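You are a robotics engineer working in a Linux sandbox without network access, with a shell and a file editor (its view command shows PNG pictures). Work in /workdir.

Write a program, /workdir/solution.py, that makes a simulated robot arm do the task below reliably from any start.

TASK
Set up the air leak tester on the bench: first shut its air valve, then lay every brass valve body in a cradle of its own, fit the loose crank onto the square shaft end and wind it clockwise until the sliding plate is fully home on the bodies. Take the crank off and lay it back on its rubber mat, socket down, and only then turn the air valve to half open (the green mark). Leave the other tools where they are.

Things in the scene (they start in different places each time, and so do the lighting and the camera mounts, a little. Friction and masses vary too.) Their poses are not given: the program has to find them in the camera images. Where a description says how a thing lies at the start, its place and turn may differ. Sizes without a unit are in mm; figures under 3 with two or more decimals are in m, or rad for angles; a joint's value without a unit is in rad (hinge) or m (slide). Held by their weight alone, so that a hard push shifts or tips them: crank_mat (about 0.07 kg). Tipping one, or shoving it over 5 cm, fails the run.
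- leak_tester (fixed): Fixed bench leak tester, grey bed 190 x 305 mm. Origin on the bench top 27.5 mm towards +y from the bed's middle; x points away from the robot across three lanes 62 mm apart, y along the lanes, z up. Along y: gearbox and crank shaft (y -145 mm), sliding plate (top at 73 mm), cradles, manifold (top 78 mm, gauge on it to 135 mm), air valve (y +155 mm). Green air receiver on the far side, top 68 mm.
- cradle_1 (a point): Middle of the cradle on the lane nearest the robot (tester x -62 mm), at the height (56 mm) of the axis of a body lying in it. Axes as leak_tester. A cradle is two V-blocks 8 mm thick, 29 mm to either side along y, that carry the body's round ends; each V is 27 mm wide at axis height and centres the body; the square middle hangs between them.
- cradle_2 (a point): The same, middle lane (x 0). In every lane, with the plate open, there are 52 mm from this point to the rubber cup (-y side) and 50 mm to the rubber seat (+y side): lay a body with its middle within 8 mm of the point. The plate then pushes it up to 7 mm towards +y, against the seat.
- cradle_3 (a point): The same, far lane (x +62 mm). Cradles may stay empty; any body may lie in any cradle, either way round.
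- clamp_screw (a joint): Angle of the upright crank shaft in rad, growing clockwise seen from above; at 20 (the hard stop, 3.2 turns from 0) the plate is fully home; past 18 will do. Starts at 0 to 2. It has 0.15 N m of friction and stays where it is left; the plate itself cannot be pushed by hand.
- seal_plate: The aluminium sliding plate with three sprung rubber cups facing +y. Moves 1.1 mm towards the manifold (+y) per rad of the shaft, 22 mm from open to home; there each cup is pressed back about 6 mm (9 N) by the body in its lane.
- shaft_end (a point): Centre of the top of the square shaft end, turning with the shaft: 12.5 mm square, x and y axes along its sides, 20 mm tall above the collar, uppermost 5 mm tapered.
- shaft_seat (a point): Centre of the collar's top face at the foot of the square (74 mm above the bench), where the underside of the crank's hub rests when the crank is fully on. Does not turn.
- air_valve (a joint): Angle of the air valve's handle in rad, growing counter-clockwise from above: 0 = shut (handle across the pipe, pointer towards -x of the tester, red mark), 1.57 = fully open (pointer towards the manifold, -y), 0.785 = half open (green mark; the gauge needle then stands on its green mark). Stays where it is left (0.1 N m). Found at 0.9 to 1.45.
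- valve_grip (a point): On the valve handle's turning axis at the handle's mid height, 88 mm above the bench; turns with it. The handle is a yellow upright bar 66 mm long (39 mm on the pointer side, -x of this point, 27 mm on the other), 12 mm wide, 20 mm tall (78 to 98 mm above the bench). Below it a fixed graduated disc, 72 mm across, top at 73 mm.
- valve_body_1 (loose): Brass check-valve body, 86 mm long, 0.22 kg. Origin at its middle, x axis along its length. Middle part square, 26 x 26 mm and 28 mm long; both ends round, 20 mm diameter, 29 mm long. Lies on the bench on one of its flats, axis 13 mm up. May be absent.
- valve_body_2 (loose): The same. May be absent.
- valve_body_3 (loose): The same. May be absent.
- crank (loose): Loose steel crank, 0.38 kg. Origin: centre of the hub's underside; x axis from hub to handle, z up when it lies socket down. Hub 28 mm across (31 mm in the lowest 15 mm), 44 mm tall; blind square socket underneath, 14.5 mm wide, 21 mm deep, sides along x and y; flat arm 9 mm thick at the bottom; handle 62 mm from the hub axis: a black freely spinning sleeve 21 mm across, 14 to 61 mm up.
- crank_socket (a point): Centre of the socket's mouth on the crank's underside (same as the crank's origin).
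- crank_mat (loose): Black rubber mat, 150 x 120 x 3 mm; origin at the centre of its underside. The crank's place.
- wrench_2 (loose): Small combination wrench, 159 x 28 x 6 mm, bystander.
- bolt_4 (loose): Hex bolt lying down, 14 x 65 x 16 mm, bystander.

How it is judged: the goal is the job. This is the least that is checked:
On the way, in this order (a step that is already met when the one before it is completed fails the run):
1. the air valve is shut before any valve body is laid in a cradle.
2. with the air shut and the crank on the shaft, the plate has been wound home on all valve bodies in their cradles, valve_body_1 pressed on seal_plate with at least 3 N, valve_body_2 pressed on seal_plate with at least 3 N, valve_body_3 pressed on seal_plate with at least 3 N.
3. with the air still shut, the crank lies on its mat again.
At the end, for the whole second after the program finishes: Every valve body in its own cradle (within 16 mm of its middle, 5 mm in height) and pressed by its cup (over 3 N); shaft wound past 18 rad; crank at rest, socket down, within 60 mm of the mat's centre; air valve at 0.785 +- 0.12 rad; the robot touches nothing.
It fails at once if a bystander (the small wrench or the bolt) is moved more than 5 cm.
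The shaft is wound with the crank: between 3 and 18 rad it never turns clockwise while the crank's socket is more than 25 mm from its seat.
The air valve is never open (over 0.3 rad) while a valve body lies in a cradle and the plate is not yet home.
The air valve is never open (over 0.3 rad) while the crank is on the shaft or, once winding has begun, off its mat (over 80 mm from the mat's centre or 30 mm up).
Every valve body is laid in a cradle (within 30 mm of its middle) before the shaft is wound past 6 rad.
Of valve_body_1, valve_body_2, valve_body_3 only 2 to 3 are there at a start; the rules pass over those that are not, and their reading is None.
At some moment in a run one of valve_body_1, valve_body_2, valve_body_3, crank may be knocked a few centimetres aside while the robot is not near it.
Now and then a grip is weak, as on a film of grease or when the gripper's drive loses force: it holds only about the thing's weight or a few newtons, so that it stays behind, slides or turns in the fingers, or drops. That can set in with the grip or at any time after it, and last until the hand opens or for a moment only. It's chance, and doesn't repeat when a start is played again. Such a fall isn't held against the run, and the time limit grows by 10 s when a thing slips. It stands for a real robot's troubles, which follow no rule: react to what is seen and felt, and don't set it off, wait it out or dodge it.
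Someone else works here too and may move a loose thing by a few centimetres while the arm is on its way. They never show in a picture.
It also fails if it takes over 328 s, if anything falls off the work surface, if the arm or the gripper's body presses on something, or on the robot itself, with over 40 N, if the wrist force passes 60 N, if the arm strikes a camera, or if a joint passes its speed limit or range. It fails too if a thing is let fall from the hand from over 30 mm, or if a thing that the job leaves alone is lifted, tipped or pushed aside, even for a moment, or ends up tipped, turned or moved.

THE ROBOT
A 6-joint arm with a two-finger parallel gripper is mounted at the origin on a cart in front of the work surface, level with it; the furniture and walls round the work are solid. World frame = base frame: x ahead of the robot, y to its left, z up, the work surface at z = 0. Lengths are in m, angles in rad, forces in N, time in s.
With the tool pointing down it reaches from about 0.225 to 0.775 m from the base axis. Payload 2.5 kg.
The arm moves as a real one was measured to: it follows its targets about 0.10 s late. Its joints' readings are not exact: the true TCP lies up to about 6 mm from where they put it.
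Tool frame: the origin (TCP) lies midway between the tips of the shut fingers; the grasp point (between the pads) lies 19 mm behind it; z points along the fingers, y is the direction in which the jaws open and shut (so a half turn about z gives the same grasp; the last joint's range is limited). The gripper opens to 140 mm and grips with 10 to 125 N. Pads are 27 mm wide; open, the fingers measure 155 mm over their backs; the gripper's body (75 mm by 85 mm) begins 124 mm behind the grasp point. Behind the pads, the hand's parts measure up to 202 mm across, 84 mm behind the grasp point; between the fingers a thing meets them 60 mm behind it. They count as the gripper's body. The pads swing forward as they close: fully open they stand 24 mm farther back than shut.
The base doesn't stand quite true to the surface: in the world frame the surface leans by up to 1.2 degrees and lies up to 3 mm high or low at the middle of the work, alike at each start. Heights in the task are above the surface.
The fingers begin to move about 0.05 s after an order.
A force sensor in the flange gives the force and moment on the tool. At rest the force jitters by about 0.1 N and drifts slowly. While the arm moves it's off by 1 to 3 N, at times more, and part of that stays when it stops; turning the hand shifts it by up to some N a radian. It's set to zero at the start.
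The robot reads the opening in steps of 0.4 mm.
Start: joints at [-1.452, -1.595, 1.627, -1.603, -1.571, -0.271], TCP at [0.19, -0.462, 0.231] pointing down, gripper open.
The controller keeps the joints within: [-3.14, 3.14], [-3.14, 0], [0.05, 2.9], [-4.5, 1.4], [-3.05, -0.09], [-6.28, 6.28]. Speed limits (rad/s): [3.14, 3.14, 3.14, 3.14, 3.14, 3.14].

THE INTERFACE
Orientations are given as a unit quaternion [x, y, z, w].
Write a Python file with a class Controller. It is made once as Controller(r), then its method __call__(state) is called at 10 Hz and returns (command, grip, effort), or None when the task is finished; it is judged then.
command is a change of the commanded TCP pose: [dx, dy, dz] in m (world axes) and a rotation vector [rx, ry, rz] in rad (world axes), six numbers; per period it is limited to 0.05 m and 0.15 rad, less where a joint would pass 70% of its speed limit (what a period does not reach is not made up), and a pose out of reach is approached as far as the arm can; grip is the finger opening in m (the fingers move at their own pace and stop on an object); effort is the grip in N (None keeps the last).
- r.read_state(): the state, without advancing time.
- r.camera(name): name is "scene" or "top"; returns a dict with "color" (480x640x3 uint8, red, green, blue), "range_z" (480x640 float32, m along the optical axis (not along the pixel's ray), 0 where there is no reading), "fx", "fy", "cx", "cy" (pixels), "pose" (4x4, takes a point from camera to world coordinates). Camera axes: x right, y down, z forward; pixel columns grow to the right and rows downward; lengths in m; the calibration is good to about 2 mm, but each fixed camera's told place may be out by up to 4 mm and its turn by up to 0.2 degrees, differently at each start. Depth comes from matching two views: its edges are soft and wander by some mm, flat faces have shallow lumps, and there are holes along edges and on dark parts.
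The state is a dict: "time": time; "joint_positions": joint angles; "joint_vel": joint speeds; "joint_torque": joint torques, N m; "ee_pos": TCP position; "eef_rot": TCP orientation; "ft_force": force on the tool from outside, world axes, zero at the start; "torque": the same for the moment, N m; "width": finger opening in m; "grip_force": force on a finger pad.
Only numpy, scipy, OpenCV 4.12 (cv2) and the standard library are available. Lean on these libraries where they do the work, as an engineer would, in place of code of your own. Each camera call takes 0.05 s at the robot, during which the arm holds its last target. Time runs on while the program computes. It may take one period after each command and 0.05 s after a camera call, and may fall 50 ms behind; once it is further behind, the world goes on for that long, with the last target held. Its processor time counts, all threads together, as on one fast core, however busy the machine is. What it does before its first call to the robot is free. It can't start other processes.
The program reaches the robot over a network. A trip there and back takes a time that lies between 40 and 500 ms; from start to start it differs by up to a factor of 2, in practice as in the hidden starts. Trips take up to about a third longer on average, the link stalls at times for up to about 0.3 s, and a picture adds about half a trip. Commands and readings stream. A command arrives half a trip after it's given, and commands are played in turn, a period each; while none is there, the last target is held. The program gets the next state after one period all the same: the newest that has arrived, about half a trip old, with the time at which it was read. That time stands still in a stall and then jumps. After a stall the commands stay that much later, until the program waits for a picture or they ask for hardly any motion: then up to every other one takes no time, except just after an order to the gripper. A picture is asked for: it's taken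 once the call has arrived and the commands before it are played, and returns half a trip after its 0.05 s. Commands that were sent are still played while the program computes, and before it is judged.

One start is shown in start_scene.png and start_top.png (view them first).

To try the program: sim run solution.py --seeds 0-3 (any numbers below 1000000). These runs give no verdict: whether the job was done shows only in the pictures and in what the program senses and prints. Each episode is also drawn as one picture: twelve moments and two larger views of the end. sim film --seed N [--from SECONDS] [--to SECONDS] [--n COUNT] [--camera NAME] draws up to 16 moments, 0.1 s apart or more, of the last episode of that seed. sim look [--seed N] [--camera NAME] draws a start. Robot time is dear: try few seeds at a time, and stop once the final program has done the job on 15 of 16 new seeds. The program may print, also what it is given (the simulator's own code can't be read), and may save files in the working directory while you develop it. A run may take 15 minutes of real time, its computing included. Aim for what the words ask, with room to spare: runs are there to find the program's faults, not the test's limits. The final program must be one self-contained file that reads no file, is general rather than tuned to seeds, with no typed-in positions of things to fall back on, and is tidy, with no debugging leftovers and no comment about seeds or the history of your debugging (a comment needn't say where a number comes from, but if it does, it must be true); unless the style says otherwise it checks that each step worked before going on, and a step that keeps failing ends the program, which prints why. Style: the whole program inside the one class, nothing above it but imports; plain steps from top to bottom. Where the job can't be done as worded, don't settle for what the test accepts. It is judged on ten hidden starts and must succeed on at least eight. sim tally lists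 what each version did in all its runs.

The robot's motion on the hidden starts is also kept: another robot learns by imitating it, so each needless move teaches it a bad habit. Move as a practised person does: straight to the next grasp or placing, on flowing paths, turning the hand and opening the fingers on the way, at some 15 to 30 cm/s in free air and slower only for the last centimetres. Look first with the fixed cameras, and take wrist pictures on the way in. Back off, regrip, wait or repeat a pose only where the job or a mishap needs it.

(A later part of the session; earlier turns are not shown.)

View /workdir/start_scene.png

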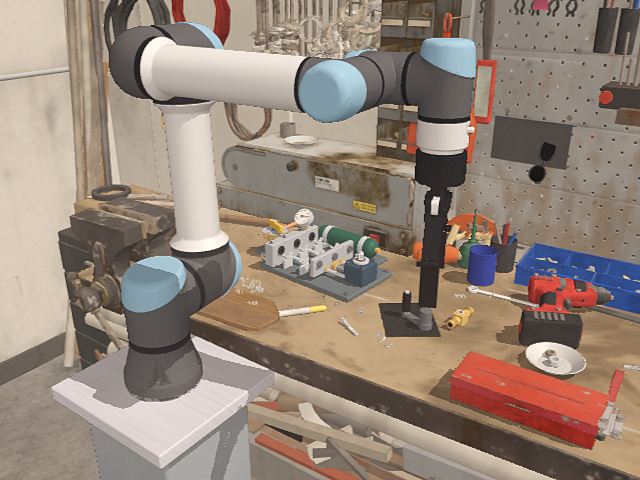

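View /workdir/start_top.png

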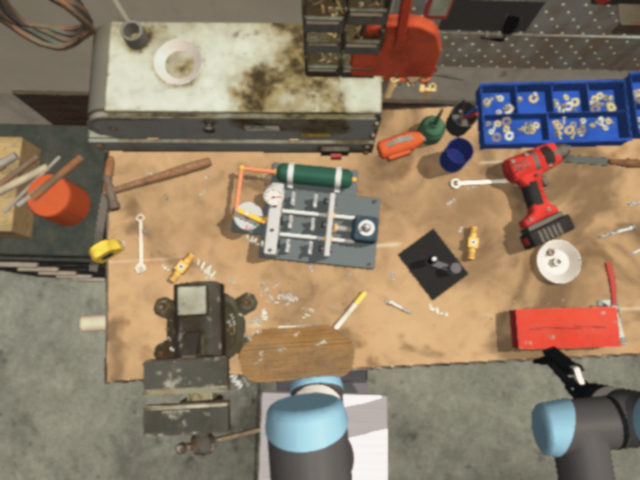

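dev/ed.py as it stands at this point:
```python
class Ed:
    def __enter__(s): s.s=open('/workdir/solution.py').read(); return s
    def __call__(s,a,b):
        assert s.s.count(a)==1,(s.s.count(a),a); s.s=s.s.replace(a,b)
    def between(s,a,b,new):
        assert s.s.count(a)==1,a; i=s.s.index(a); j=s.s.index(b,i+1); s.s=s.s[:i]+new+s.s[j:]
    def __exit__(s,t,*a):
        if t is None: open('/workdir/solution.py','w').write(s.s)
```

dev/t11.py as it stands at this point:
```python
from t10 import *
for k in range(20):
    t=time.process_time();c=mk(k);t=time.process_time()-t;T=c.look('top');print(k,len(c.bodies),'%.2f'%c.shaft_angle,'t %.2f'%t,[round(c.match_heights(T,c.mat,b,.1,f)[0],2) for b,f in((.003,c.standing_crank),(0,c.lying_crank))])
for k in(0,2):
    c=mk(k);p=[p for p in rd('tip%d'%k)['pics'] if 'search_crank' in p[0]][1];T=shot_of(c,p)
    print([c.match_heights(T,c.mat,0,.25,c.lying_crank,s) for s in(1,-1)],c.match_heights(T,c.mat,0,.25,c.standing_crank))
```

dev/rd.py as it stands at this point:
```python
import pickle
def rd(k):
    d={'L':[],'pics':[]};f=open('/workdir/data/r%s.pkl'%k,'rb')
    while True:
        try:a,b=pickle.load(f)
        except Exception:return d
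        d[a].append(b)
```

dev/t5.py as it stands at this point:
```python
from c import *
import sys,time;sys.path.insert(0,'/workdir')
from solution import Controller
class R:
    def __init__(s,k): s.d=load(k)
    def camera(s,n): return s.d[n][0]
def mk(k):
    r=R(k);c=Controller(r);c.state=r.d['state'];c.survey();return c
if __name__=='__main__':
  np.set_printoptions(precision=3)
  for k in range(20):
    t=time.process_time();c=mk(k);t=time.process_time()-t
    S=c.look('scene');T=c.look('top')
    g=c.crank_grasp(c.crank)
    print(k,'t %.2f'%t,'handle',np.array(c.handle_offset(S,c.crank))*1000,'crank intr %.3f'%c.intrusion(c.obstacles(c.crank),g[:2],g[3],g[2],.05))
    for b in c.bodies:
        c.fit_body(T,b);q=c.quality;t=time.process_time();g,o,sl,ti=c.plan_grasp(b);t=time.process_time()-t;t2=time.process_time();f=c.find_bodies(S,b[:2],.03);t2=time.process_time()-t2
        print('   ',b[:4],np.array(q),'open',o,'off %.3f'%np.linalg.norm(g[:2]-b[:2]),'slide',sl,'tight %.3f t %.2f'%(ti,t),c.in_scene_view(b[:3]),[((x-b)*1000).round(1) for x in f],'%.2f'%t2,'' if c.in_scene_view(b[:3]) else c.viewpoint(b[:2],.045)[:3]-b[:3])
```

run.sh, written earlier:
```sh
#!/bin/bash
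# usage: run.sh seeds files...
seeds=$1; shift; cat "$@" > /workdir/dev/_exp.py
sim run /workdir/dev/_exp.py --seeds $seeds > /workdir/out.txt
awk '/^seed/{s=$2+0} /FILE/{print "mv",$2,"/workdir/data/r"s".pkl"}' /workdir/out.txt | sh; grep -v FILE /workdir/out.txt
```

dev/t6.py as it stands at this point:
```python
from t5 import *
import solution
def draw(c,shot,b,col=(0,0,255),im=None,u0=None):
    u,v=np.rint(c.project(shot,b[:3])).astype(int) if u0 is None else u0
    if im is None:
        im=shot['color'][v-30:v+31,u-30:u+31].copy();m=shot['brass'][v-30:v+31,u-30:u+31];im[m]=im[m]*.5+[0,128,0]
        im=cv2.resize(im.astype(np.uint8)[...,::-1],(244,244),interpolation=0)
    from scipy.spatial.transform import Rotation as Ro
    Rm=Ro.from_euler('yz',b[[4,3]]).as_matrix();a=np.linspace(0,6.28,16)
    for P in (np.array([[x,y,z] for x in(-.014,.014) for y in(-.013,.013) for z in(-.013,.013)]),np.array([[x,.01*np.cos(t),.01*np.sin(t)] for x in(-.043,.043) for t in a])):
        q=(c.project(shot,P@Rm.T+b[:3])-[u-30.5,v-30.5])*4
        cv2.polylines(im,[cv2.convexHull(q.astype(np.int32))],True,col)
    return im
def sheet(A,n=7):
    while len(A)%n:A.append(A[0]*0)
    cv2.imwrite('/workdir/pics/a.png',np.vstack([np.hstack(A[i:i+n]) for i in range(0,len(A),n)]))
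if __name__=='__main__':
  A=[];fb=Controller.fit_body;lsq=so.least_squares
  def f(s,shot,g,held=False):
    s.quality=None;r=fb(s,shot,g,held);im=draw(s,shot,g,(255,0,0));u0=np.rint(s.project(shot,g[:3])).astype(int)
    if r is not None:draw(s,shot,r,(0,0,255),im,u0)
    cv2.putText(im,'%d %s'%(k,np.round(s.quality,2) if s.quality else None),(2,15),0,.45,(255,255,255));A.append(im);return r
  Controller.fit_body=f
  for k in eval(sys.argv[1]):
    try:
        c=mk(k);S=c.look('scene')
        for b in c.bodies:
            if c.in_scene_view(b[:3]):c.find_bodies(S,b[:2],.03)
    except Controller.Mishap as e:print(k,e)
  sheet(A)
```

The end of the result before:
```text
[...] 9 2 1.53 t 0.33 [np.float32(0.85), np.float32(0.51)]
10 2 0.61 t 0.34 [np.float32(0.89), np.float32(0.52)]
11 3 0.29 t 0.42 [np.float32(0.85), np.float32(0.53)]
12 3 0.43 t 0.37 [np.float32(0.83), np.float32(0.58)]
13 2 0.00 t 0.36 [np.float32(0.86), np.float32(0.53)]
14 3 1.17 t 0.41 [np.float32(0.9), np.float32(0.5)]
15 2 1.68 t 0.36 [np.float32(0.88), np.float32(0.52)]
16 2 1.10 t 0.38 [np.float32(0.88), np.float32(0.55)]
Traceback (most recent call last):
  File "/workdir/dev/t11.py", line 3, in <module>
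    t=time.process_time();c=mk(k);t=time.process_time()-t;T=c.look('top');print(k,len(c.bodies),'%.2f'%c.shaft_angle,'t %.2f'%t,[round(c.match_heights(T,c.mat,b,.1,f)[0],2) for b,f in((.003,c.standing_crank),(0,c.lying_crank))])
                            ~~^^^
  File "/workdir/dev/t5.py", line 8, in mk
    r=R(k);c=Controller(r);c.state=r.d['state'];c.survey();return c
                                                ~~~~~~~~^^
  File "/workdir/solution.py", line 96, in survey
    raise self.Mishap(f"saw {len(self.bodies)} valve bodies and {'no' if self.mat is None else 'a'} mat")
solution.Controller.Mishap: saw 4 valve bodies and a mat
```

```bash
cd /workdir; sed -i 's/s.quality=None;r=fb(s,shot,g,held);/r,q=fb(s,shot,g,held,**kw);/; s/def f(s,shot,g,held=False)/def f(s,shot,g,held=False,**kw)/; s/np.round(s.quality,2) if s.quality else None/round(q,2)/; s/A.append(im);return r$/A.append(im);return r,q/' dev/t6.py; python3 dev/t6.py "[17,18,19]"
```

View /workdir/pics/a.png

```text
17 saw 4 valve bodies and a mat
```

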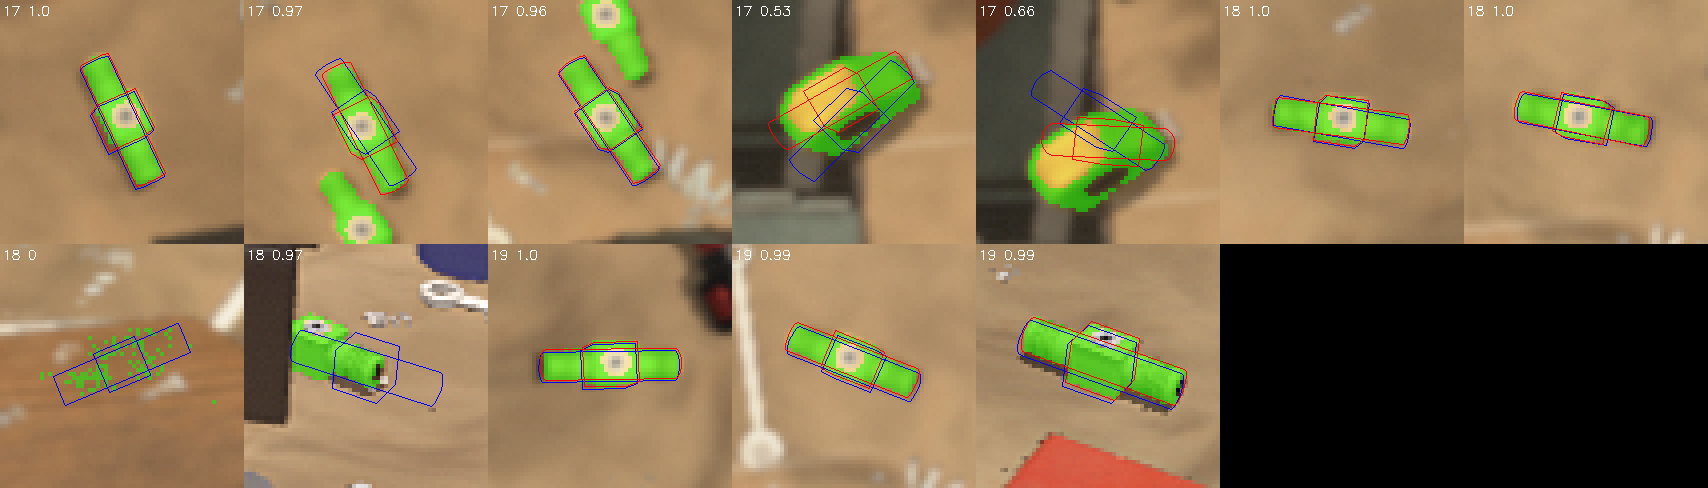

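```bash
cd /workdir/dev; python3 - <<'E'
from ed import *
with Ed() as e:
    e("if body is not None and np.linalg.norm(body[:2] - near) < radius:","if body is not None and quality > 0.7 and np.linalg.norm(body[:2] - near) < radius:")
    e("self.bodies = self.find_bodies(top, self.origin, 0.7)","self.bodies = [body for body in self.find_bodies(top, self.origin, 0.7) if body[2] < 0.02]")
E
cd ..; python3 dev/t11.py | tail -5; dev/run.sh 1,3,7,4 solution.py dev/log.py
```

```text
17 3 0.81 t 0.52 [np.float32(0.91), np.float32(0.54)]
18 2 1.91 t 0.34 [np.float32(0.84), np.float32(0.54)]
19 2 0.72 t 0.34 [np.float32(0.84), np.float32(0.62)]
[(np.float32(0.7479843), array([ 0.548, -0.462]), np.float64(1.2566370614359172)), (np.float32(0.8901307), array([ 0.566, -0.423]), np.float64(4.13643032722656))] (np.float32(0.6264476), array([ 0.509, -0.399]), np.float64(5.707226654021458))
[(np.float32(0.75693023), array([ 0.422, -0.387]), np.float64(1.1519173063162573)), (np.float32(0.8858859), array([ 0.443, -0.351]), np.float64(4.084070449666731))] (np.float32(0.63061047), array([ 0.386, -0.327]), np.float64(5.759586531581287))
seed 1: ran (73.23 s, 0.72 s of it while the program computed)
  peaks (forces smoothed over 0.04 s; joint_speed as a share of its limit): {'wrist_N': 27.43, 'joint_speed': 0.35}; upsets: ['valve_body_3 knocked at 40.0 s']
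  printed:
      valve 1.13
      10.2 scene sees True [ 0.618 -0.225  0.013] [0. 0. 0.]
      14.0 held [-0. -0. -0.  0. -8.] 0.98
      16.0 top sees True [0.62  0.278 0.013] [ 0. -0.  0.]
      22.6 top sees True [0.641 0.332 0.013] [-1. -1.  0.]
      27.4 held [ 0. -0.  1.  0.  7.] 0.99
      29.6 top sees True [0.481 0.366 0.013] [-0.  1.  0.]
      36.2 held [ -0.  -1.   0.   0. -16.] 0.99
      39.4 handle [-1, -2, 645]
      42.9 handle [0, -2, 998]
      insert 4.6s [  0.4   0.9 -43.  -50.    0. ] est 0.33
      47.5 handle [0, 1, 945]
      47.9 cradle [ 2. 12. -2. -8.  2.] 0.91
      wound from 0.33 to 20.33 [-0.2 -0.6]
      63.7 handle [1, -4, 952]
      valve 0.76
    Done: bodies clamped, crank on its mat, air half open.
seed 3: ran (78.1 s, 0.48 s of it while the program computed)
  peaks (forces smoothed over 0.04 s; joint_speed as a share of its limit): {'wrist_N': 22.41, 'joint_speed': 0.4}; upsets: ['valve_body_1 was moved 25 mm at 3.6 s', 'crank knocked at 58.6 s']
  printed:
      valve 1.12
      9.9 scene sees True [0.594 0.398 0.013] [-14.  19.   0.]
      14.1 held [ 0.  1. -0.  0. -6.] 0.99
      17.5 scene sees True [ 0.57  -0.354  0.013] [0. 0. 0.]
    19.6 s: the thing in the fingers was lost
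      20.6 scene sees True [ 0.572 -0.35   0.013] [ 3. -8.  0.]
      21.8 scene sees True [ 0.572 -0.35   0.013] [0. 0. 0.]
      26.3 held [ 0. -3. -1.  0.  3.] 0.99
      29.7 handle [2, 0, 549]
      33.7 handle [2, -1, 940]
      insert 5.7s [  0.2  -2.4 -43.    0.    0. ] est 0.27
      39.4 handle [2, 1, 966]
      wound from 0.27 to 20.33 [-2.7  2. ]
      56.4 handle [-2, -3, 936]
    60.6 s: the crank does not lie on its mat
      65.1 handle [2, 0, 930]
      68.0 handle [2, -1, 910]
      valve 0.77
    Done: bodies clamped, crank on its mat, air half open.
seed 7: ran (73.32 s, 0.38 s of it while the program computed)
  peaks (forces smoothed over 0.04 s; joint_speed as a share of its limit): {'wrist_N': 16.27, 'joint_speed': 0.37}; upsets: ['valve_body_2 knocked at 34.7 s']
  printed:
      valve 1.37
      9.1 scene sees True [0.582 0.277 0.013] [0. 0. 0.]
      13.6 held [-0. -3. -2.  0.  3.] 0.97
      16.4 scene sees True [ 0.538 -0.317  0.013] [0. 0. 0.]
      20.1 held [ 0. -2.  0.  0. 19.] 0.98
      23.4 scene sees True [0.671 0.267 0.013] [0. 0. 0.]
    25.8 s: the thing in the fingers was lost
      26.8 scene sees True [0.667 0.26  0.013] [-4. -7.  0.]
      27.5 scene sees True [0.667 0.26  0.013] [0. 0. 0.]
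      32.5 held [ 0. -3. -2.  0. 17.] 1.0
      36.0 handle [1, 0, 518]
      40.0 handle [2, -1, 762]
      insert 4.8s [ -1.2  -0.8 -43.    0.    0. ] est 0.69
      44.7 handle [1, 1, 822]
      wound from 0.69 to 20.33 [0.2 0.3]
      63.8 handle [1, -2, 827]
      valve 0.78
    Done: bodies clamped, crank on its mat, air half open.
seed 4: ran (57.13 s, 0.35 s of it while the program computed)
  peaks (forces smoothed over 0.04 s; joint_speed as a share of its limit): {'wrist_N': 23.83, 'joint_speed': 0.39}
  printed:
      valve 1.10
      9.1 top sees True [0.508 0.334 0.013] [ 0. -0.  0.]
      13.8 held [ 0. -1. -0.  0.  1.] 0.96
      17.2 scene sees True [ 0.566 -0.432  0.013] [0. 0. 0.]
      21.4 held [ 0.  0. -1.  0. 18.] 0.99
      24.2 handle [-1, 0, 711]
      27.4 handle [1, -2, 665]
      insert 4.8s [  1.1   0.5 -43.    0.    0. ] est 1.31
      32.2 handle [1, 0, 618]
      wound from 1.31 to 20.31 [-0.6  0.2]
      47.7 handle [0, -4, 613]
      valve 0.77
    Done: bodies clamped, crank on its mat, air half open.
seed 1 drawn, picture: /workdir/pics/film_51_1.png
seed 3 drawn, picture: /workdir/pics/film_51_3.png
seed 4 drawn, picture: /workdir/pics/film_51_4.png
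seed 7 drawn, picture: /workdir/pics/film_51_7.png
4 run
3 valve_body_1 3.6 [0.5  0.12 0.14] [([0.61, 0.38], 0.311), ([0.57, -0.35], 0.495), ([0.4, -0.38], 0.521)]
```

```bash
cd /workdir; cat > dev/tl.py <<'E'
import sys,numpy as np,cv2
from rd import rd
A=[]
for k in sys.argv[1:]:
    L=rd(k)['L'];T=np.array([l['time'] for l in L]);P=np.array([l['pose'] for l in L]);F=np.array([np.linalg.norm(l['ft_force']) for l in L])
    ok=np.r_[True,np.diff(T)>.02];T,P,F=T[ok],P[ok],F[ok];v=np.linalg.norm(np.diff(P[:,:3],axis=0),axis=1)/np.diff(T)
    im=np.full((330,1900,3),255,np.uint8);X=lambda t:t*1900/max(T[-1],60)
    for y,t,c in((v*1000,T[1:],(255,0,0)),(P[:,2]*1000,T,(0,150,0)),(F*5,T,(0,0,255))):cv2.polylines(im,[np.c_[X(t),320-y].astype(np.int32)],False,c)
    for t in range(0,int(T[-1]),5):cv2.putText(im,str(t),(int(X(t)),12),0,.4,0)
    b=np.full((330,1900,3),255,np.uint8)
    cv2.polylines(b,[np.c_[500-P[:,1]*1000,320-P[:,2]*1000].astype(np.int32)],False,(0,0,0));cv2.polylines(b,[np.c_[1450-P[:,1]*800,320-(P[:,0]-.3)*800].astype(np.int32)],False,(0,0,0))
    A+=[im,b]
cv2.imwrite('/workdir/pics/a.png',np.vstack(A))
E
python3 dev/tl.py 4 7
cat > dev/e5.py <<'E'

class Controller(Controller):
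    def job(s):
        s.survey(); s.bodies=[]
        yield from s.retry(s.shut_valve)
        g=s.crank_grasp(s.crank,.035); side=s.unit(s.crank[3]+np.pi/2)
        if side@(s.mat-s.crank[:2]+[0,.03])<0: side=-side
        s.open_on_the_way(0.0)
        a=np.r_[s.crank[:2]+.062*s.unit(s.crank[3])*.0-side*.035,.036,g[3],0]
        yield from s.travel(a); yield from s.move([a+[*(side*.06),0,0,0]],speed=.25)
        s.crank=None; yield from s.free_hand()
        yield from s.retry(s.search_crank,2)
        print('stood',s.crank,s.mat)
        s.inject=True
        yield from s.retry(s.clamp_bodies,4)
    def push_home(s):
        yield from s.move([s.target+[.004,-.003,0,0,0]])
        yield from super().push_home()
    def send(s,t):
        import inspect
        if getattr(s,'inject',0) and 'wind' in s.tag and s.state['grip_force']>5:
            s.n=getattr(s,'n',0)+1
            if s.n==30: s.grip=.06
        yield from super().send(t)
    def match_heights(s,*a):
        r=super().match_heights(*a); print('   match',a[4].__name__,a[2],r[0].round(2),r[1]); return r
E
dev/run.sh 8-10 solution.py dev/log.py dev/e5.py
```

View /workdir/pics/a.png

```text
seed 8: ran (59.43 s, 0.63 s of it while the program computed)
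  peaks (forces smoothed over 0.04 s; joint_speed as a share of its limit): {'wrist_N': 20.77, 'joint_speed': 0.39}; upsets: ['valve_body_1 was moved 16 mm at 4.4 s', 'crank knocked at 48.5 s']
  printed:
      valve 1.11
       match standing_crank 0.003 0.87 [ 0.431 -0.282]
       match standing_crank 0.074 0.15 [ 0.539 -0.132]
       match standing_crank 0.003 0.57 [ 0.383 -0.327]
       match standing_crank 0.0 0.6 [ 0.383 -0.327]
       match lying_crank 0 0.93 [ 0.416 -0.276]
       match lying_crank 0 0.82 [ 0.38  -0.255]
       match standing_crank 0.003 0.83 [ 0.437 -0.273]
    stood [ 0.4377228  -0.27468107  0.003      -0.98949737] [ 0.437 -0.276]
      30.1 handle [0, 0, 346]
      33.6 handle [2, -1, 795]
      insert 7.0s [ -4.1   3.1 -43.    0.    0. ] est 2.0
      41.0 handle [1, 1, 783]
    46.2 s: the winding ended short of the stop
       match standing_crank 0.074 0.8 [ 0.542 -0.129]
      wound from 8.16 to 20.31 [-0.4 -0.9]
seed 9: ran (47.26 s, 0.36 s of it while the program computed)
  peaks (forces smoothed over 0.04 s; joint_speed as a share of its limit): {'wrist_N': 28.05, 'joint_speed': 0.31}; upsets: ['valve_body_2 was moved 22 mm at 3.8 s']
  printed:
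      valve 1.38
       match standing_crank 0.003 0.85 [ 0.551 -0.333]
       match standing_crank 0.074 0.08 [ 0.614 -0.138]
       match standing_crank 0.003 0.79 [ 0.524 -0.327]
    stood [ 0.51678351 -0.32054423  0.003       1.41834471] [ 0.521 -0.354]
      15.8 handle [-10, -23, -48]
       match standing_crank 0.003 0.75 [ 0.533 -0.267]
      21.1 handle [0, 0, 1061]
      insert 7.4s [ -4.4   7.5 -43.    0.    0. ] est 1.53
      29.0 handle [-1, 2, 1085]
    34.1 s: the winding ended short of the stop
       match standing_crank 0.074 0.79 [ 0.614 -0.138]
      wound from 7.69 to 20.32 [-1.  -0.2]
seed 10: ran (42.25 s, 0.34 s of it while the program computed)
  peaks (forces smoothed over 0.04 s; joint_speed as a share of its limit): {'wrist_N': 18.02, 'joint_speed': 0.36}; upsets: ['valve_body_2 knocked at 16.2 s']
  printed:
      valve 0.95
       match standing_crank 0.003 0.89 [ 0.449 -0.33 ]
       match standing_crank 0.074 0.1 [ 0.584 -0.144]
       match standing_crank 0.003 0.88 [ 0.38  -0.333]
    stood [ 0.38355399 -0.33714239  0.003       1.06178211] [ 0.437 -0.33 ]
      15.2 handle [-1, -1, 247]
      19.1 handle [3, 0, 346]
      insert 4.9s [  -1.8    2.2  -43.  -350.     0. ] est 0.61
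      24.4 handle [3, 1, 192]
    29.3 s: the winding ended short of the stop
       match standing_crank 0.074 0.86 [ 0.581 -0.144]
      wound from 7.01 to 20.31 [ 0.2 -0.2]
seed 8 drawn, picture: /workdir/pics/film_54_8.png
seed 9 drawn, picture: /workdir/pics/film_54_9.png
seed 10 drawn, picture: /workdir/pics/film_54_10.png
3 run
8 valve_body_1 4.4 [0.51 0.17 0.09] [([0.58, -0.4], 0.576), ([0.65, 0.28], 0.193), ([0.43, -0.28], 0.462)]
9 valve_body_2 3.8 [0.57 0.13 0.12] [([0.53, 0.42], 0.307), ([0.61, 0.29], 0.199), ([0.55, -0.34], 0.482)]
```

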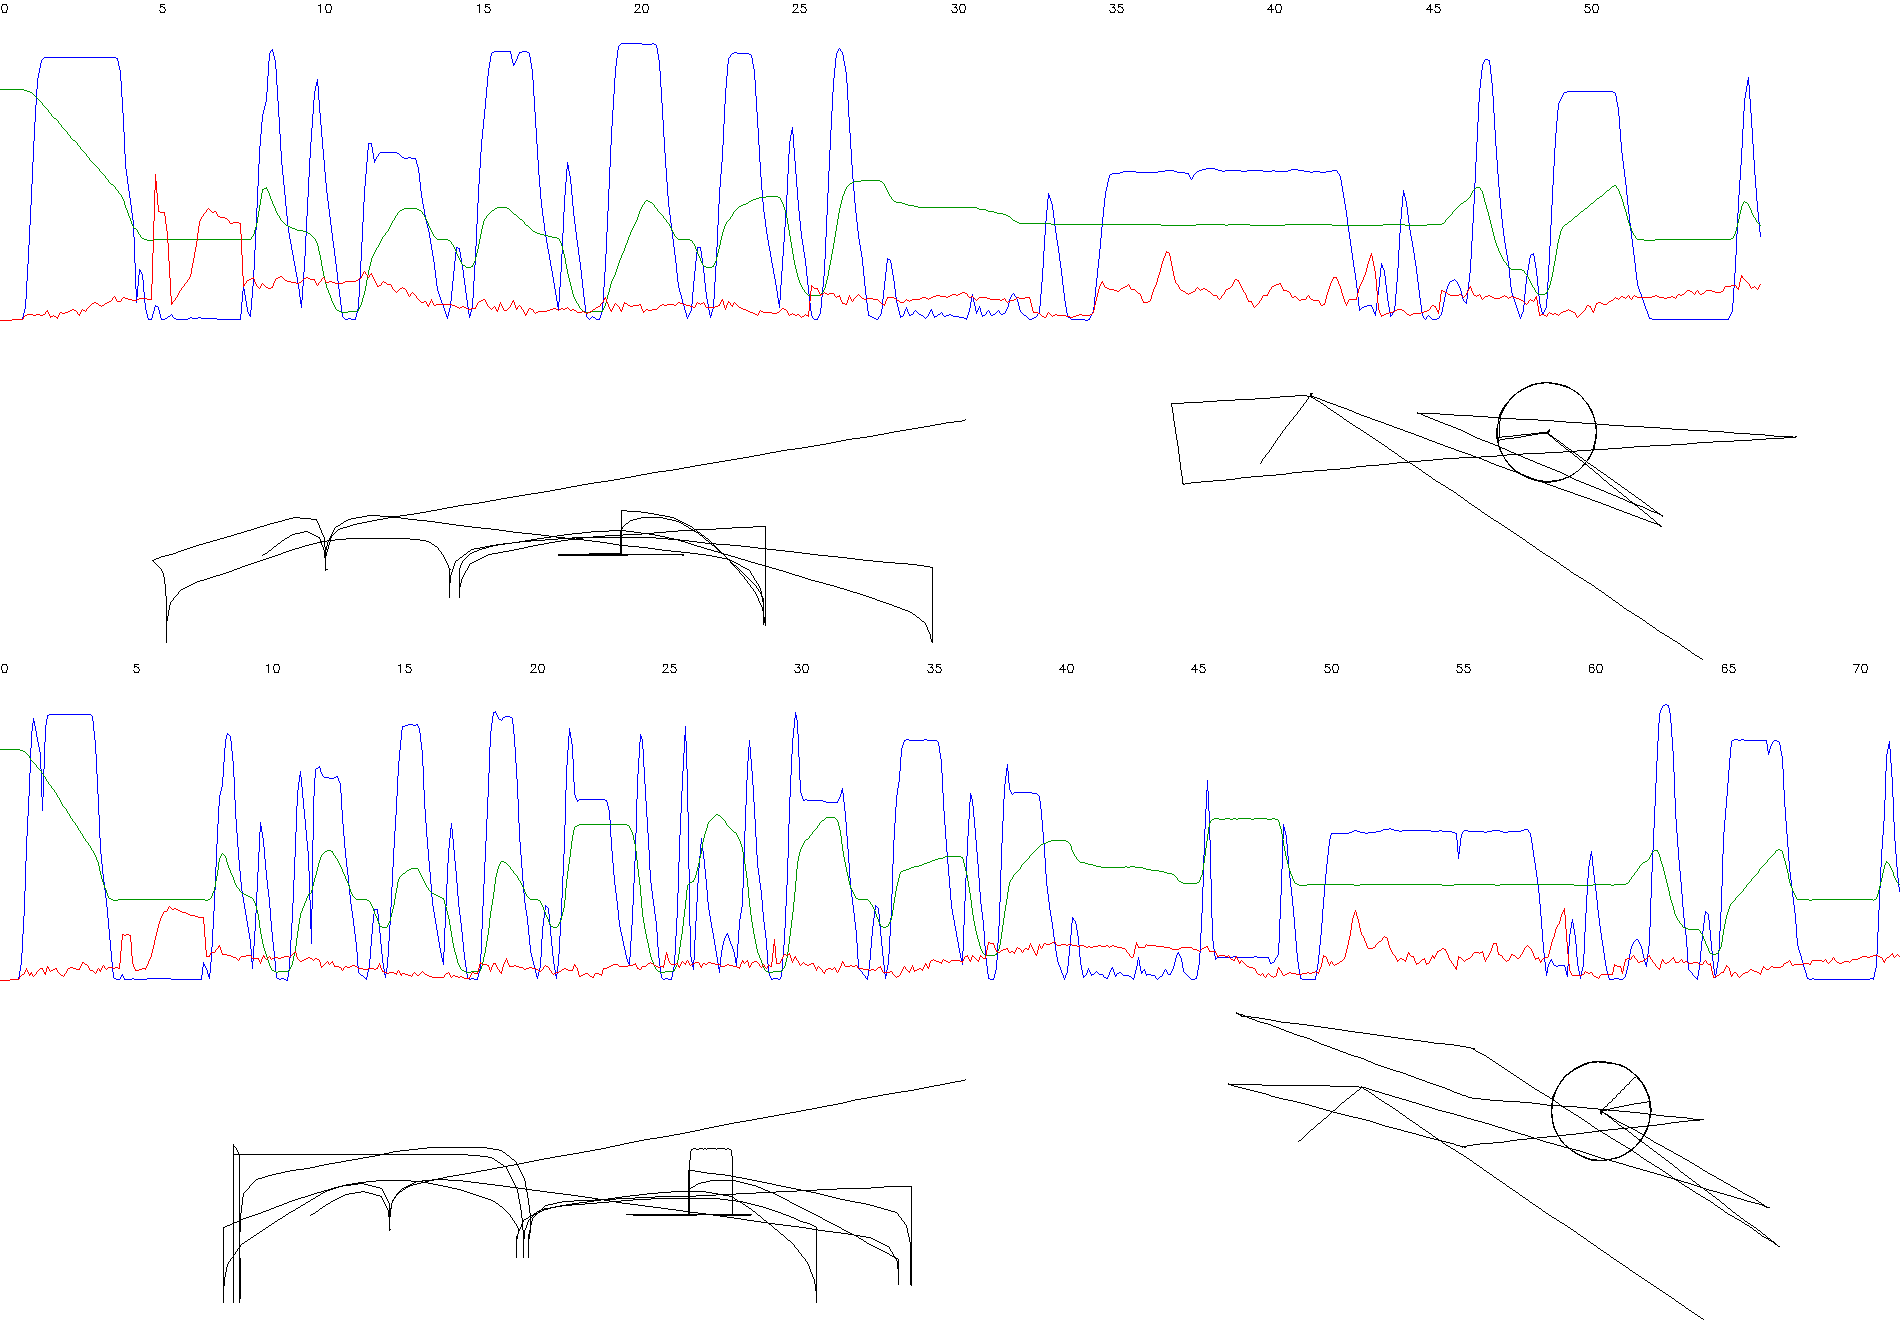

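```bash
cd /workdir/dev; python3 - <<'E'
from ed import *
with Ed() as e:
    e('''    def nearest_yaw(self, heading):
        """The nearer of the two hand yaws along a heading, within the wrist's range."""
        yaw = self.target[3] + self.wrap(heading - self.target[3], np.pi)
        return yaw - np.pi * np.sign(yaw) * (abs(yaw) > 3.8)
''','''    def nearest_yaw(self, heading):
        """The nearer of the two hand yaws along a heading, unless turning to it uses up the wrist's range."""
        turn = self.wrap(heading - self.target[3], np.pi)
        yaw = self.target[3] + turn
        return yaw - np.pi * np.sign(yaw) * (abs(yaw - self.YAW_MIDDLE) > 4.2 and abs(turn) > 0.3)
''')
    e("10 * (abs(self.target[3] + turns) > 5))]","10 * (abs(self.target[3] + turns - self.YAW_MIDDLE) > yaw_range))]")
    e("def carry_crank(self, position, headings, droop):","def carry_crank(self, position, headings, droop, yaw_range):")
    e("headings, droop=0.0045)","headings, droop=0.0045, yaw_range=3.5)")
    e("droop=0.012)","droop=0.012, yaw_range=5.5)")
    e("    SENSOR_LEVER = 0.345\n","    SENSOR_LEVER = 0.345\n    YAW_MIDDLE = -0.4\n")
    e("(abs(grasp[3] + turn) > 5.2)","(abs(grasp[3] + turn - self.YAW_MIDDLE) > 5.2)")
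    e('''        cost = 20 * hidden + np.linalg.norm(tip - self.target[:3], axis=1) + 2 * np.linalg.norm(tip - [*spot, height], axis=1)
''','''        cost = 30 * hidden + np.linalg.norm(tip - self.target[:3], axis=1) + 4 * np.linalg.norm(tip - [*spot, height], axis=1)
''')
    e("self.viewpoint(body[:2], 0.042, yaw=grasp[3])","self.viewpoint(body[:2], 0.036, yaw=grasp[3])")
    e("0.012 + radius / 8","0.006 + radius / 6")
E
cd ..; cat > dev/t12.py <<'E'
from t5 import *
np.set_printoptions(precision=3)
for k in range(20):
    c=mk(k);c.target=c.cradle(0);c.grip=.04
    for b in c.bodies:
        if not c.in_scene_view(b[:3]):
            g,o,_,_=c.plan_grasp(b);c.next_grip=o;t=time.process_time();v=c.viewpoint(b[:2],.036)[:3]-b[:3];print(k,b[:2],o,v,round(np.linalg.norm(v),3),round(time.process_time()-t,2))
E
python3 dev/t12.py
```

```text
0 [0.447 0.441] 0.06 [0.094 0.01  0.077] 0.122 0.09
1 [0.481 0.365] 0.046 [0.094 0.01  0.077] 0.122 0.1
1 [0.62  0.278] 0.038 [-0.098  0.046  0.077] 0.133 0.04
4 [0.507 0.334] 0.1 [0.094 0.01  0.077] 0.122 0.06
6 [0.511 0.274] 0.08 [0.106 0.01  0.077] 0.132 0.06
6 [0.442 0.408] 0.08 [ 0.106 -0.002  0.077] 0.131 0.05
8 [0.65  0.279] 0.1 [-0.11   0.034  0.077] 0.138 0.03
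9 [0.529 0.415] 0.08 [ 0.01  -0.17   0.077] 0.187 0.05
10 [0.536 0.423] 0.1 [-0.002 -0.17   0.077] 0.186 0.04
11 [0.49  0.392] 0.1 [0.082 0.01  0.077] 0.113 0.07
12 [0.537 0.438] 0.08 [-0.11   0.01   0.077] 0.134 0.04
12 [0.632 0.313] 0.046 [-0.11   0.022  0.077] 0.136 0.03
13 [0.529 0.403] 0.1 [-0.002 -0.182  0.106] 0.21 0.06
13 [0.657 0.28 ] 0.038 [-0.11   0.034  0.077] 0.138 0.04
14 [0.437 0.457] 0.1 [ 0.094 -0.002  0.077] 0.122 0.05
15 [0.546 0.467] 0.1 [-0.11  -0.014  0.077] 0.135 0.03
16 [0.639 0.21 ] 0.038 [-0.086  0.058  0.077] 0.129 0.06
17 [0.558 0.37 ] 0.1 [-0.014 -0.17   0.105] 0.2 0.05
17 [0.492 0.369] 0.038 [0.094 0.01  0.077] 0.122 0.08
18 [0.554 0.393] 0.1 [-0.026 -0.182  0.092] 0.205 0.04
19 [0.551 0.382] 0.1 [-0.026 -0.17   0.09 ] 0.194 0.05
```

```bash
cd /workdir && wc -l solution.py && sed -n 1,420p solution.py
```

```bash
cd /workdir && sed -n 421,800p solution.py
```

```bash
cd /workdir && sed -n 801,1200p solution.py; cat dev/run.sh dev/log.py dev/ed.py; sim tally | tail -30
```

```text
1105 solution.py
import cv2
import numpy as np
from scipy import ndimage, optimize, spatial
from scipy.spatial.transform import Rotation


class Controller:
    """Sets up the air leak tester.

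    Everything is reckoned in the bench frame (the bench top is z = 0), in m, rad and N.
    A hand pose is [x, y, z, yaw, pitch]: the finger tips, the heading of the tool's x axis and the
    tool's lean about the jaw axis. A body's pose has the same form, the crank's is [x, y, z, heading].
    Steps that move the arm are generators which yield one command per period.
    """

    class Mishap(Exception):
        """A step did not work."""

    PERIOD = 0.1
    TRIES = 4

    # Calibration of the arm, measured by touch: the bench top as the arm reads it (z = a x + b y + c),
    # the scale and turn of its readings about the base, and how the hand gives under a side force.
    ARM_BENCH = (-0.0127, 0.0020, 0.00445)
    ARM_SCALE, ARM_TURN = 0.995, 0.004
    HAND_STIFFNESS, ARM_STIFFNESS = 24000.0, 7000.0
    SENSOR_LEVER = 0.345
    YAW_MIDDLE = -0.4

    # The tester, in its own frame.
    LANES, CRADLE_Y, CRADLE_Z = (-0.062, 0.0, 0.062), 0.019, 0.056
    SEAT_Z, SHAFT_TOP = 0.074, 0.094
    PIPE = ((0.03, 0.194), (0.13, 0.194), (0.13, 0.11))
    PLATE_GAP, PLATE_PITCH, SHAFT_HOME = 0.1334, 0.0011, 20.0
    HALF_OPEN = 0.785

    # The crank: its throw, the height it is gripped at, how far its socket turns freely on the square,
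    # and how far it slides freely on the shaft's round tip, along and across the pads.
    THROW, CRANK_GRIP, PLAY, TIP_PLAY = 0.062, 0.021, 0.2, np.array([0.0028, 0.00255])

    MAP_CORNER, MAP_CELL, MAP_SIZE = np.array([0.14, -0.69]), 0.003, (241, 461)
    LITTER = 0.016
    UP = np.array([0.0, 0.0, 1.0, 0.0, 0.0])

    def __init__(self, r):
        self.r = r
        self.steps = self.job()
        self.grip, self.effort = 0.14, 20.0
        self.held = self.next_grip = None
        self.zero = np.zeros(3)
        self.cells = self.MAP_CORNER + self.MAP_CELL * np.moveaxis(np.indices(self.MAP_SIZE), 0, -1)

    def __call__(self, state):
        self.state = state
        try:
            return next(self.steps, None)
        except self.Mishap as why:
            print("Stopped:", why)
            return None

    # ---------------------------------------------------------------- the job

    def job(self):
        self.survey()
        yield from self.retry(self.shut_valve)
        yield from self.retry(self.clamp_bodies, tries=10)
        yield from self.retry(self.finish, tries=6)
        print("Done: bodies clamped, crank on its mat, air half open.")

    def retry(self, step, tries=TRIES):
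        for _ in range(tries):
            try:
                return (yield from step())
            except self.Mishap as why:
                print(f"{self.state['time']:.1f} s: {why}")
                last = why
                yield from self.free_hand()
        raise self.Mishap(f"{step.__name__} failed {tries} times, the last time because {last}")

    def survey(self):
        """Find everything from the start pose, where the arm hides nothing from the top camera."""
        self.frame = self.plane_frame(self.ARM_BENCH)
        self.frame[:3, :3] = self.frame[:3, :3] @ Rotation.from_euler("z", self.ARM_TURN).as_matrix()
        self.sent = self.state["ee_pos"].copy(), Rotation.from_quat(self.state["eef_rot"])
        self.target = np.zeros(5)
        self.target = self.pose()

        self.to_bench, self.eye, self.wood = {}, {}, {}
        top, scene = self.look("top"), self.look("scene")
        self.find_tester(top)
        self.align_scene_camera(scene)
        self.valve_angle = self.find_valve_angle(top)
        self.shaft_angle = self.find_shaft_angle(top)
        self.bodies = [body for body in self.find_bodies(top, self.origin, 0.7) if body[2] < 0.02]
        self.mat = self.find_mat(top)
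        if not 2 <= len(self.bodies) <= 3 or self.mat is None:
            raise self.Mishap(f"saw {len(self.bodies)} valve bodies and {'no' if self.mat is None else 'a'} mat")
        self.crank = self.find_crank(top, self.mat, 0.003)
        if self.crank is None:
            raise self.Mishap("the crank is not on its mat")
        self.map_obstacles(top)
        self.valve_felt = self.plate_home = False

    def shut_valve(self):
        yield from self.take_valve()
        yield from self.turn_valve(0.02)

    def clamp_bodies(self):
        while loose := [body for body in self.bodies if self.lane_of(body) is None]:
            body = min(loose, key=self.pick_cost)
            if (yield from self.pick_body(body)):
                yield from self.lay_body(body)
        if self.crank is None:
            yield from self.search_crank()
        if not self.crank_on_shaft():
            yield from self.pick_crank()
            yield from self.fit_crank()
        yield from self.wind()

    def finish(self):
        if self.crank is None:
            yield from self.search_crank()
        if not self.crank_on_mat():
            yield from self.pick_crank()
            yield from self.lay_crank()
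        yield from self.take_valve()
        shot = self.look("top")
        mat = self.find_mat(shot)
        self.mat = self.mat if mat is None else mat
        self.crank = self.find_crank(shot, self.mat, 0.003)
        if not self.crank_on_mat():
            raise self.Mishap("the crank does not lie on its mat")
        yield from self.turn_valve(self.HALF_OPEN)
        yield from self.travel(self.viewpoint(self.valve, 0.045, 0.09))
        self.valve_angle = self.find_valve_angle(self.look("top"))
        if abs(self.valve_angle - self.HALF_OPEN) > 0.07:
            raise self.Mishap(f"the air valve stands at {self.valve_angle:.2f} rad")

    # ---------------------------------------------------------------- the air valve

    def take_valve(self):
        self.open_on_the_way(0.04)
        yield from self.travel([*self.valve, 0.08, self.nearest_yaw(self.yaw + self.valve_angle), 0])
        yield from self.settle()

    def turn_valve(self, goal):
        """Turn the handle, giving way to its axis. Where that is felt corrects the cameras' error."""
        yaw, centre = self.target[3], self.target[:2].copy()
        rows, values = [0.05 * np.eye(2)], [0.05 * centre]
        sweep = goal - self.valve_angle
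        turns = sweep * self.ease(int(abs(sweep) / 0.07) + 3)
        yield from self.close(12)
        for turn in np.r_[np.zeros(2), turns, np.full(4, sweep)]:
            pose, push = self.pose(), self.load()[:2]
            across = self.unit(pose[3] + np.pi / 2)
            gap = max(self.state["width"] - 0.0115, 0) / 2 * np.tanh(push @ across / 5)
            weight = 1 / (1 + abs(push @ across) / 3)
            rows.append(weight * across[None])
            values.append([weight * (across @ (pose[:2] + push / self.HAND_STIFFNESS) + gap)])
            centre = np.linalg.lstsq(np.vstack(rows), np.concatenate(values), rcond=None)[0]
            yield from self.send([*centre, self.target[2], yaw + turn, 0])
        followed = 0.009 < self.state["width"] < 0.0135
        yield from self.release(0.04)
        if not followed:
            yield from self.travel(self.viewpoint(self.valve, 0.045, 0.09))
            self.valve_angle = self.find_valve_angle(self.look("top"))
            raise self.Mishap("the valve handle did not follow the hand")
        self.valve_angle = goal
        if not self.valve_felt and abs(sweep) > 0.6:
            error = centre - self.valve
            self.frame[:3, 3] += self.frame[:3, :2] @ error * self.ARM_SCALE
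            self.target[:2] -= error
            self.valve_felt = True

    # ---------------------------------------------------------------- the valve bodies

    def cradle(self, lane):
        return np.array([*self.on_tester(self.LANES[lane], self.CRADLE_Y), self.CRADLE_Z, self.yaw + np.pi / 2, 0])

    def lane_of(self, body):
        """The lane in which a body lies properly, if any."""
        for lane in range(3):
            off = body - self.cradle(lane)
            if (abs(off[:2] @ self.unit(self.yaw)) < 0.007 and abs(off[:2] @ self.unit(self.yaw + np.pi / 2)) < 0.014
                    and abs(off[2]) < 0.0055 and abs(self.wrap(off[3], np.pi)) < 0.15):
                return lane
        return None

    def pick_cost(self, body):
        """Take the nearest body first, but leave one that is hemmed in or hard to see until later."""
        hemmed_in = self.intrusion(self.obstacles(body), body[:2], body[3], body[2] - 0.005, 0.046) > 0.01
        return np.linalg.norm(body[:2] - self.target[:2]) + hemmed_in + 0.15 * (not self.in_scene_view(body[:3]))

    def plan_grasp(self, body):
        """Return the grasp pose, the opening, the slide that frees the body first, and how tight the spot is."""
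        heights, along = self.obstacles(body), self.unit(body[3])
        tip = body[2] - 0.005
        outline = self.grid(np.zeros(2), body[3], 0.046, 0.015, 0.003)
        slides = [np.zeros(2)]
        if tip < 0.02:
            slides += [length * self.unit(body[3] + turn) for length in np.arange(0.01, 0.1, 0.01)
                       for turn in np.arange(8) * np.pi / 4]
        floor = self.obstacles(body, pipe=False)
        best = (np.inf,)
        for slide in slides:
            end = body[:2] + slide
            effort = 0.002 * slide.any() + 0.04 * np.linalg.norm(slide)
            if effort > best[0]:
                break
            blocked = 0.02 * (tip < 0.02 and self.near_pipe(end + outline).any())
            sweep = body[:2] + np.linspace(0, 1, 2 + int(np.linalg.norm(slide) / 0.01))[1:, None] * slide
            if slide.any():
                blocked = max(blocked, self.at(floor, sweep[:, None, None] + outline).max() - 0.011,
                              self.intrusion(heights, end, body[3], tip, 0.046) + 0.002)
            if blocked > best[0]:
                continue
            for offset in (0, 0.005, -0.005) + (0.03, -0.03, 0.038, -0.038) * bool(slide.any()):
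                dragged = slide.any() * max(self.intrusion(heights, p + offset * along, body[3], tip, 0.028) for p in sweep)
                for opening in (0.1, 0.08, 0.06, 0.046, 0.038):
                    tight = self.intrusion(heights, body[:2] + offset * along, body[3], tip, opening)
                    # Litter beside the body is felt for, not worth a slide.
                    risk = tight if tight > self.LITTER - 0.006 else 0.12 * tight
                    cost = max(risk, dragged, blocked, 0) + 0.1 * abs(offset) + 0.01 * (0.1 - opening) + effort
                    if cost < best[0]:
                        best = cost, offset, opening, slide, tight
        _, offset, opening, slide, tight = best
        return np.array([*(body[:2] + offset * along), tip, self.nearest_yaw(body[3]), 0]), opening, slide, tight

    def pick_body(self, body):
        """Grip a body in the middle. Return False if it only had to be pulled free first."""
        grasp, opening, _, _ = self.plan_grasp(body)
        self.open_on_the_way(opening)
        camera = "scene" if self.in_scene_view(body[:3]) else "top"
        yield from self.travel(self.hover(grasp, 0.075) if camera == "scene" else self.viewpoint(body[:2], 0.036, yaw=grasp[3]))
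        if not self.update_body(self.look(camera), body, 0.07):
            yield from self.search_body(body)

        grasp, self.grip, slide, tight = self.plan_grasp(body)
        if tight > 0.002:
            yield from self.travel(grasp + min(tight + 0.004, 0.03) * self.UP)
            yield from self.lower(grasp[2])
        else:
            yield from self.travel(grasp)
        yield from self.close(18)
        if not 0.016 < self.state["width"] < 0.039:
            raise self.Mishap("the fingers missed the valve body")
        if slide.any():
            end = np.linalg.norm(grasp[:2] - body[:2]) > 0.01
            yield from self.move([self.target + [*slide, 0.001, 0, 0]], speed=0.08)
            body[:2] += slide
            if end:
                yield from self.release(0.036)
                return False
        self.held = body
        self.hang = 0.013 - (body[2] - self.target[2])
        return True

    def lay_body(self, body):
        others = [other for other in self.bodies if other is not body]
        lane = max(range(3), key=lambda k: min([0.055] + [self.axis_distance(self.cradle(k)[:2], o) for o in others]))
        cradle = self.cradle(lane)
        cradle[3] = self.nearest_yaw(cradle[3])
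        along = self.unit(cradle[3])
        inside = (body[:2] - self.target[:2]) @ self.unit(self.target[3])
        place = cradle - [*(inside * along), body[2] - self.target[2] - 0.0015, 0, 0]
        yield from self.travel(place + 0.028 * self.UP)
        yield from self.settle()

        # Look how it sits in the fingers before it goes down between the cup and the seat.
        expected = cradle + 0.0295 * self.UP
        seen, _ = self.fit_body(self.look("scene"), expected, held=True)
        if seen is None:
            raise self.Mishap("the valve body is not in the fingers as it should be")
        shift, sag = (seen - expected)[:2] @ along, seen[2] - expected[2]
        if abs(inside + shift) > 0.009 or abs(seen[4]) > 0.15 or abs(sag) > 0.008:
            raise self.Mishap("the valve body has shifted in the fingers")
        place -= [*(shift * along), sag * (abs(sag) > 0.003) - 0.029 * abs(seen[4]) * (abs(seen[4]) > 0.07), 0, 0]
        yield from self.move([place + 0.012 * self.UP, place], speed=0.08)
        body[:] = cradle
        yield from self.release(0.042)

    def update_body(self, shot, body, radius):
        """Take the nearest body in the picture that is not one of the others. Return whether there is one."""
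        others = [other for other in self.bodies if other is not body]
        found = [seen for seen in self.find_bodies(shot, body[:2], radius)
                 if all(np.linalg.norm((seen - other)[:3]) > 0.015 for other in others)]
        if found:
            seen = min(found, key=lambda seen: np.linalg.norm((seen - body)[:2]))
            moved = np.linalg.norm((seen - body)[:3]) > 0.007 or abs(self.wrap(seen[3] - body[3], np.pi)) > 0.15
            if moved or shot["name"] == "top":
                body[:] = seen
        return bool(found)

    def search_body(self, body):
        for radius in (0.1, 0.2, 0.35):
            yield from self.travel(self.viewpoint(body[:2], radius))
            if self.update_body(self.look("top"), body, 2 * radius):
                return
        raise self.Mishap("a valve body cannot be found")

    def check_cradles(self, shot):
        for body in self.bodies:
            seen, _ = self.fit_body(shot, body)
            if seen is None or self.lane_of(seen) is None:
                yield from self.search_body(body)
                if self.lane_of(body) is None:
                    raise self.Mishap("a valve body is out of its cradle")

    # ---------------------------------------------------------------- the crank

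    def crank_on_shaft(self):
        return self.crank is not None and abs(self.crank[2] - self.SEAT_Z) < 0.004

    def crank_on_mat(self):
        return self.crank is not None and np.linalg.norm(self.crank[:2] - self.mat) < 0.045

    def crank_grasp(self, crank, radius=0.0):
        """The hand pose with the jaws astride the crank's arm, at the given distance from the hub."""
        return np.array([*(crank[:2] + radius * self.unit(crank[3])), crank[2] + self.CRANK_GRIP, self.nearest_yaw(crank[3]), 0])

    def reach_crank(self, radius):
        """Go to the hub or the handle: along the arm if the fingers are astride it, else from above."""
        goal = self.crank_grasp(self.crank, radius)
        off = goal - self.target
        if abs(off[2]) < 0.005 and abs(off[:2] @ self.unit(goal[3] + np.pi / 2)) < 0.008 and abs(off[3]) < 0.2:
            yield from self.move([goal], speed=0.2)
        else:
            yield from self.travel(goal)

    def search_crank(self):
        """Find the crank from above, and stand it up if it lies on its side."""
        here, between = self.target[:2].copy(), (self.shaft + self.mat) / 2
        for spot, radius in ((here, 0.1), (between, 0.25)):
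            yield from self.travel(self.viewpoint(spot, radius))
            shot = self.look("top")
            for near, base, reach in ((self.shaft, self.SEAT_Z, 0.012), (self.mat, 0.003, 0.075), (spot, 0.0, radius)):
                self.crank = self.find_crank(shot, near, base, reach)
                if self.crank is not None:
                    return
            score, socket, upwards, side = max((self.match_heights(shot, spot, 0, radius, self.lying_crank, side) + (side,)
                                                for side in (1, -1)), key=lambda match: match[0])
            if score > 0.75:
                yield from self.stand_crank_up(socket, upwards, side)
                return
        raise self.Mishap("the crank cannot be found, or lies where it cannot be gripped")

    def stand_crank_up(self, socket, upwards, side):
        """Take the hub with the hand leaning towards its top, and lean the other way to set it on the mat."""
        lean, base = np.pi / 4, 0.003 * (np.linalg.norm(socket - self.mat) < 0.06)
        grasp = np.array([*(socket + 0.021 * self.unit(upwards)), base + 0.0135, self.nearest_yaw(upwards), 0])
        sign = np.sign(np.cos(grasp[3] - upwards))
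        grasp[4] = sign * lean
        self.open_on_the_way(0.044)
        yield from self.travel(self.hover(grasp, 0.06))
        yield from self.move([grasp], speed=0.08)
        yield from self.close(50)
        if not 0.022 < self.state["width"] < 0.032:
            raise self.Mishap("the fingers missed the hub of the lying crank")

        # The hand ends up leaning away from the robot and to its left, where there is room for it.
        turn = self.wrap(np.arctan2(*self.mat[::-1]) + 1.2 + np.pi - upwards)
        turn -= 2 * np.pi * np.sign(turn) * (abs(grasp[3] + turn - self.YAW_MIDDLE) > 5.2)
        self.held = self.crank = np.array([*self.mat, 0.003, upwards + turn + side * np.pi / 2])
        self.hang = self.CRANK_GRIP
        place = np.array([*(self.mat + 0.0015 * self.unit(upwards + turn)), 0.024, grasp[3] + turn, -grasp[4]])
        yield from self.move([grasp + 0.12 * self.UP, place + 0.11 * self.UP, place + 0.008 * self.UP], speed=0.18)
        yield from self.lower(0.016)
        yield from self.release(0.044)
        yield from self.move([self.target + 0.08 * self.UP, [*self.target[:2], 0.13, self.target[3], 0]], speed=0.2)
        yield from self.travel(self.viewpoint(self.mat, 0.09))
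        self.crank = self.find_crank(self.look("top"), self.mat, 0.003)
        if self.crank is None:
            raise self.Mishap("the crank did not stay on its socket")

    def pick_crank(self):
        self.open_on_the_way(0.05)
        if not self.crank_on_shaft():
            yield from self.travel(self.hover(self.crank_grasp(self.crank), 0.1))
            shot = self.look("scene")
            if not self.plate_home:
                yield from self.check_cradles(shot)
            if not self.handle_in_place(shot, self.crank):
                yield from self.travel(self.viewpoint(self.crank[:2], 0.09))
                self.crank = self.find_crank(self.look("top"), self.crank[:2], 0.003)
                if self.crank is None:
                    yield from self.search_crank()
        yield from self.reach_crank(0.0)
        on_shaft = self.crank_on_shaft()
        if on_shaft:
            yield from self.settle()
        yield from self.close(40)
        if not 0.022 < self.state["width"] < 0.032:
            self.crank = None
            raise self.Mishap("the fingers missed the crank's hub")
        self.held, self.hang = self.crank, self.CRANK_GRIP
        self.crank[3] = self.target[3] + np.pi * np.rint((self.crank[3] - self.target[3]) / np.pi)
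        if on_shaft:
            for rise in 0.024 * self.ease(9):
                yield from self.send([*self.give_way(), self.SEAT_Z + self.CRANK_GRIP + rise, *self.target[3:]])

    def carry_crank(self, position, headings, droop, yaw_range):
        """Carry the crank to a place, turned to the handiest heading, and see that it has not slipped."""
        behind = np.arctan2(*(position[:2] - self.eye["scene"][:2])[::-1])
        turns = self.wrap(headings[abs(self.wrap(headings - behind)) > 0.75] - self.crank[3])
        turn = turns[np.argmin(abs(turns) + 10 * (abs(self.target[3] + turns - self.YAW_MIDDLE) > yaw_range))]
        yield from self.travel([*position[:2], position[2] + self.CRANK_GRIP, self.target[3] + turn, 0])
        self.crank[:] = *position, self.crank[3] + turn
        yield from self.settle()
        if not self.handle_in_place(self.look("scene"), self.crank, droop):
            raise self.Mishap("the crank has slipped in the fingers")

    def fit_crank(self):
        headings = self.yaw - self.shaft_angle + np.arange(4) * np.pi / 2
        yield from self.carry_crank(np.array([*self.shaft, self.SHAFT_TOP + 0.025]), headings, droop=0.0045, yaw_range=3.5)
        yaw = self.target[3]
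        yield from self.push_home()
        self.crank[:] = *self.target[:2], self.SEAT_Z, self.crank[3] + self.target[3] - yaw
        shot = self.look("scene")
        if not self.handle_in_place(shot, self.crank, droop=0.007):
            raise self.Mishap("the crank has not gone down on the shaft")
```

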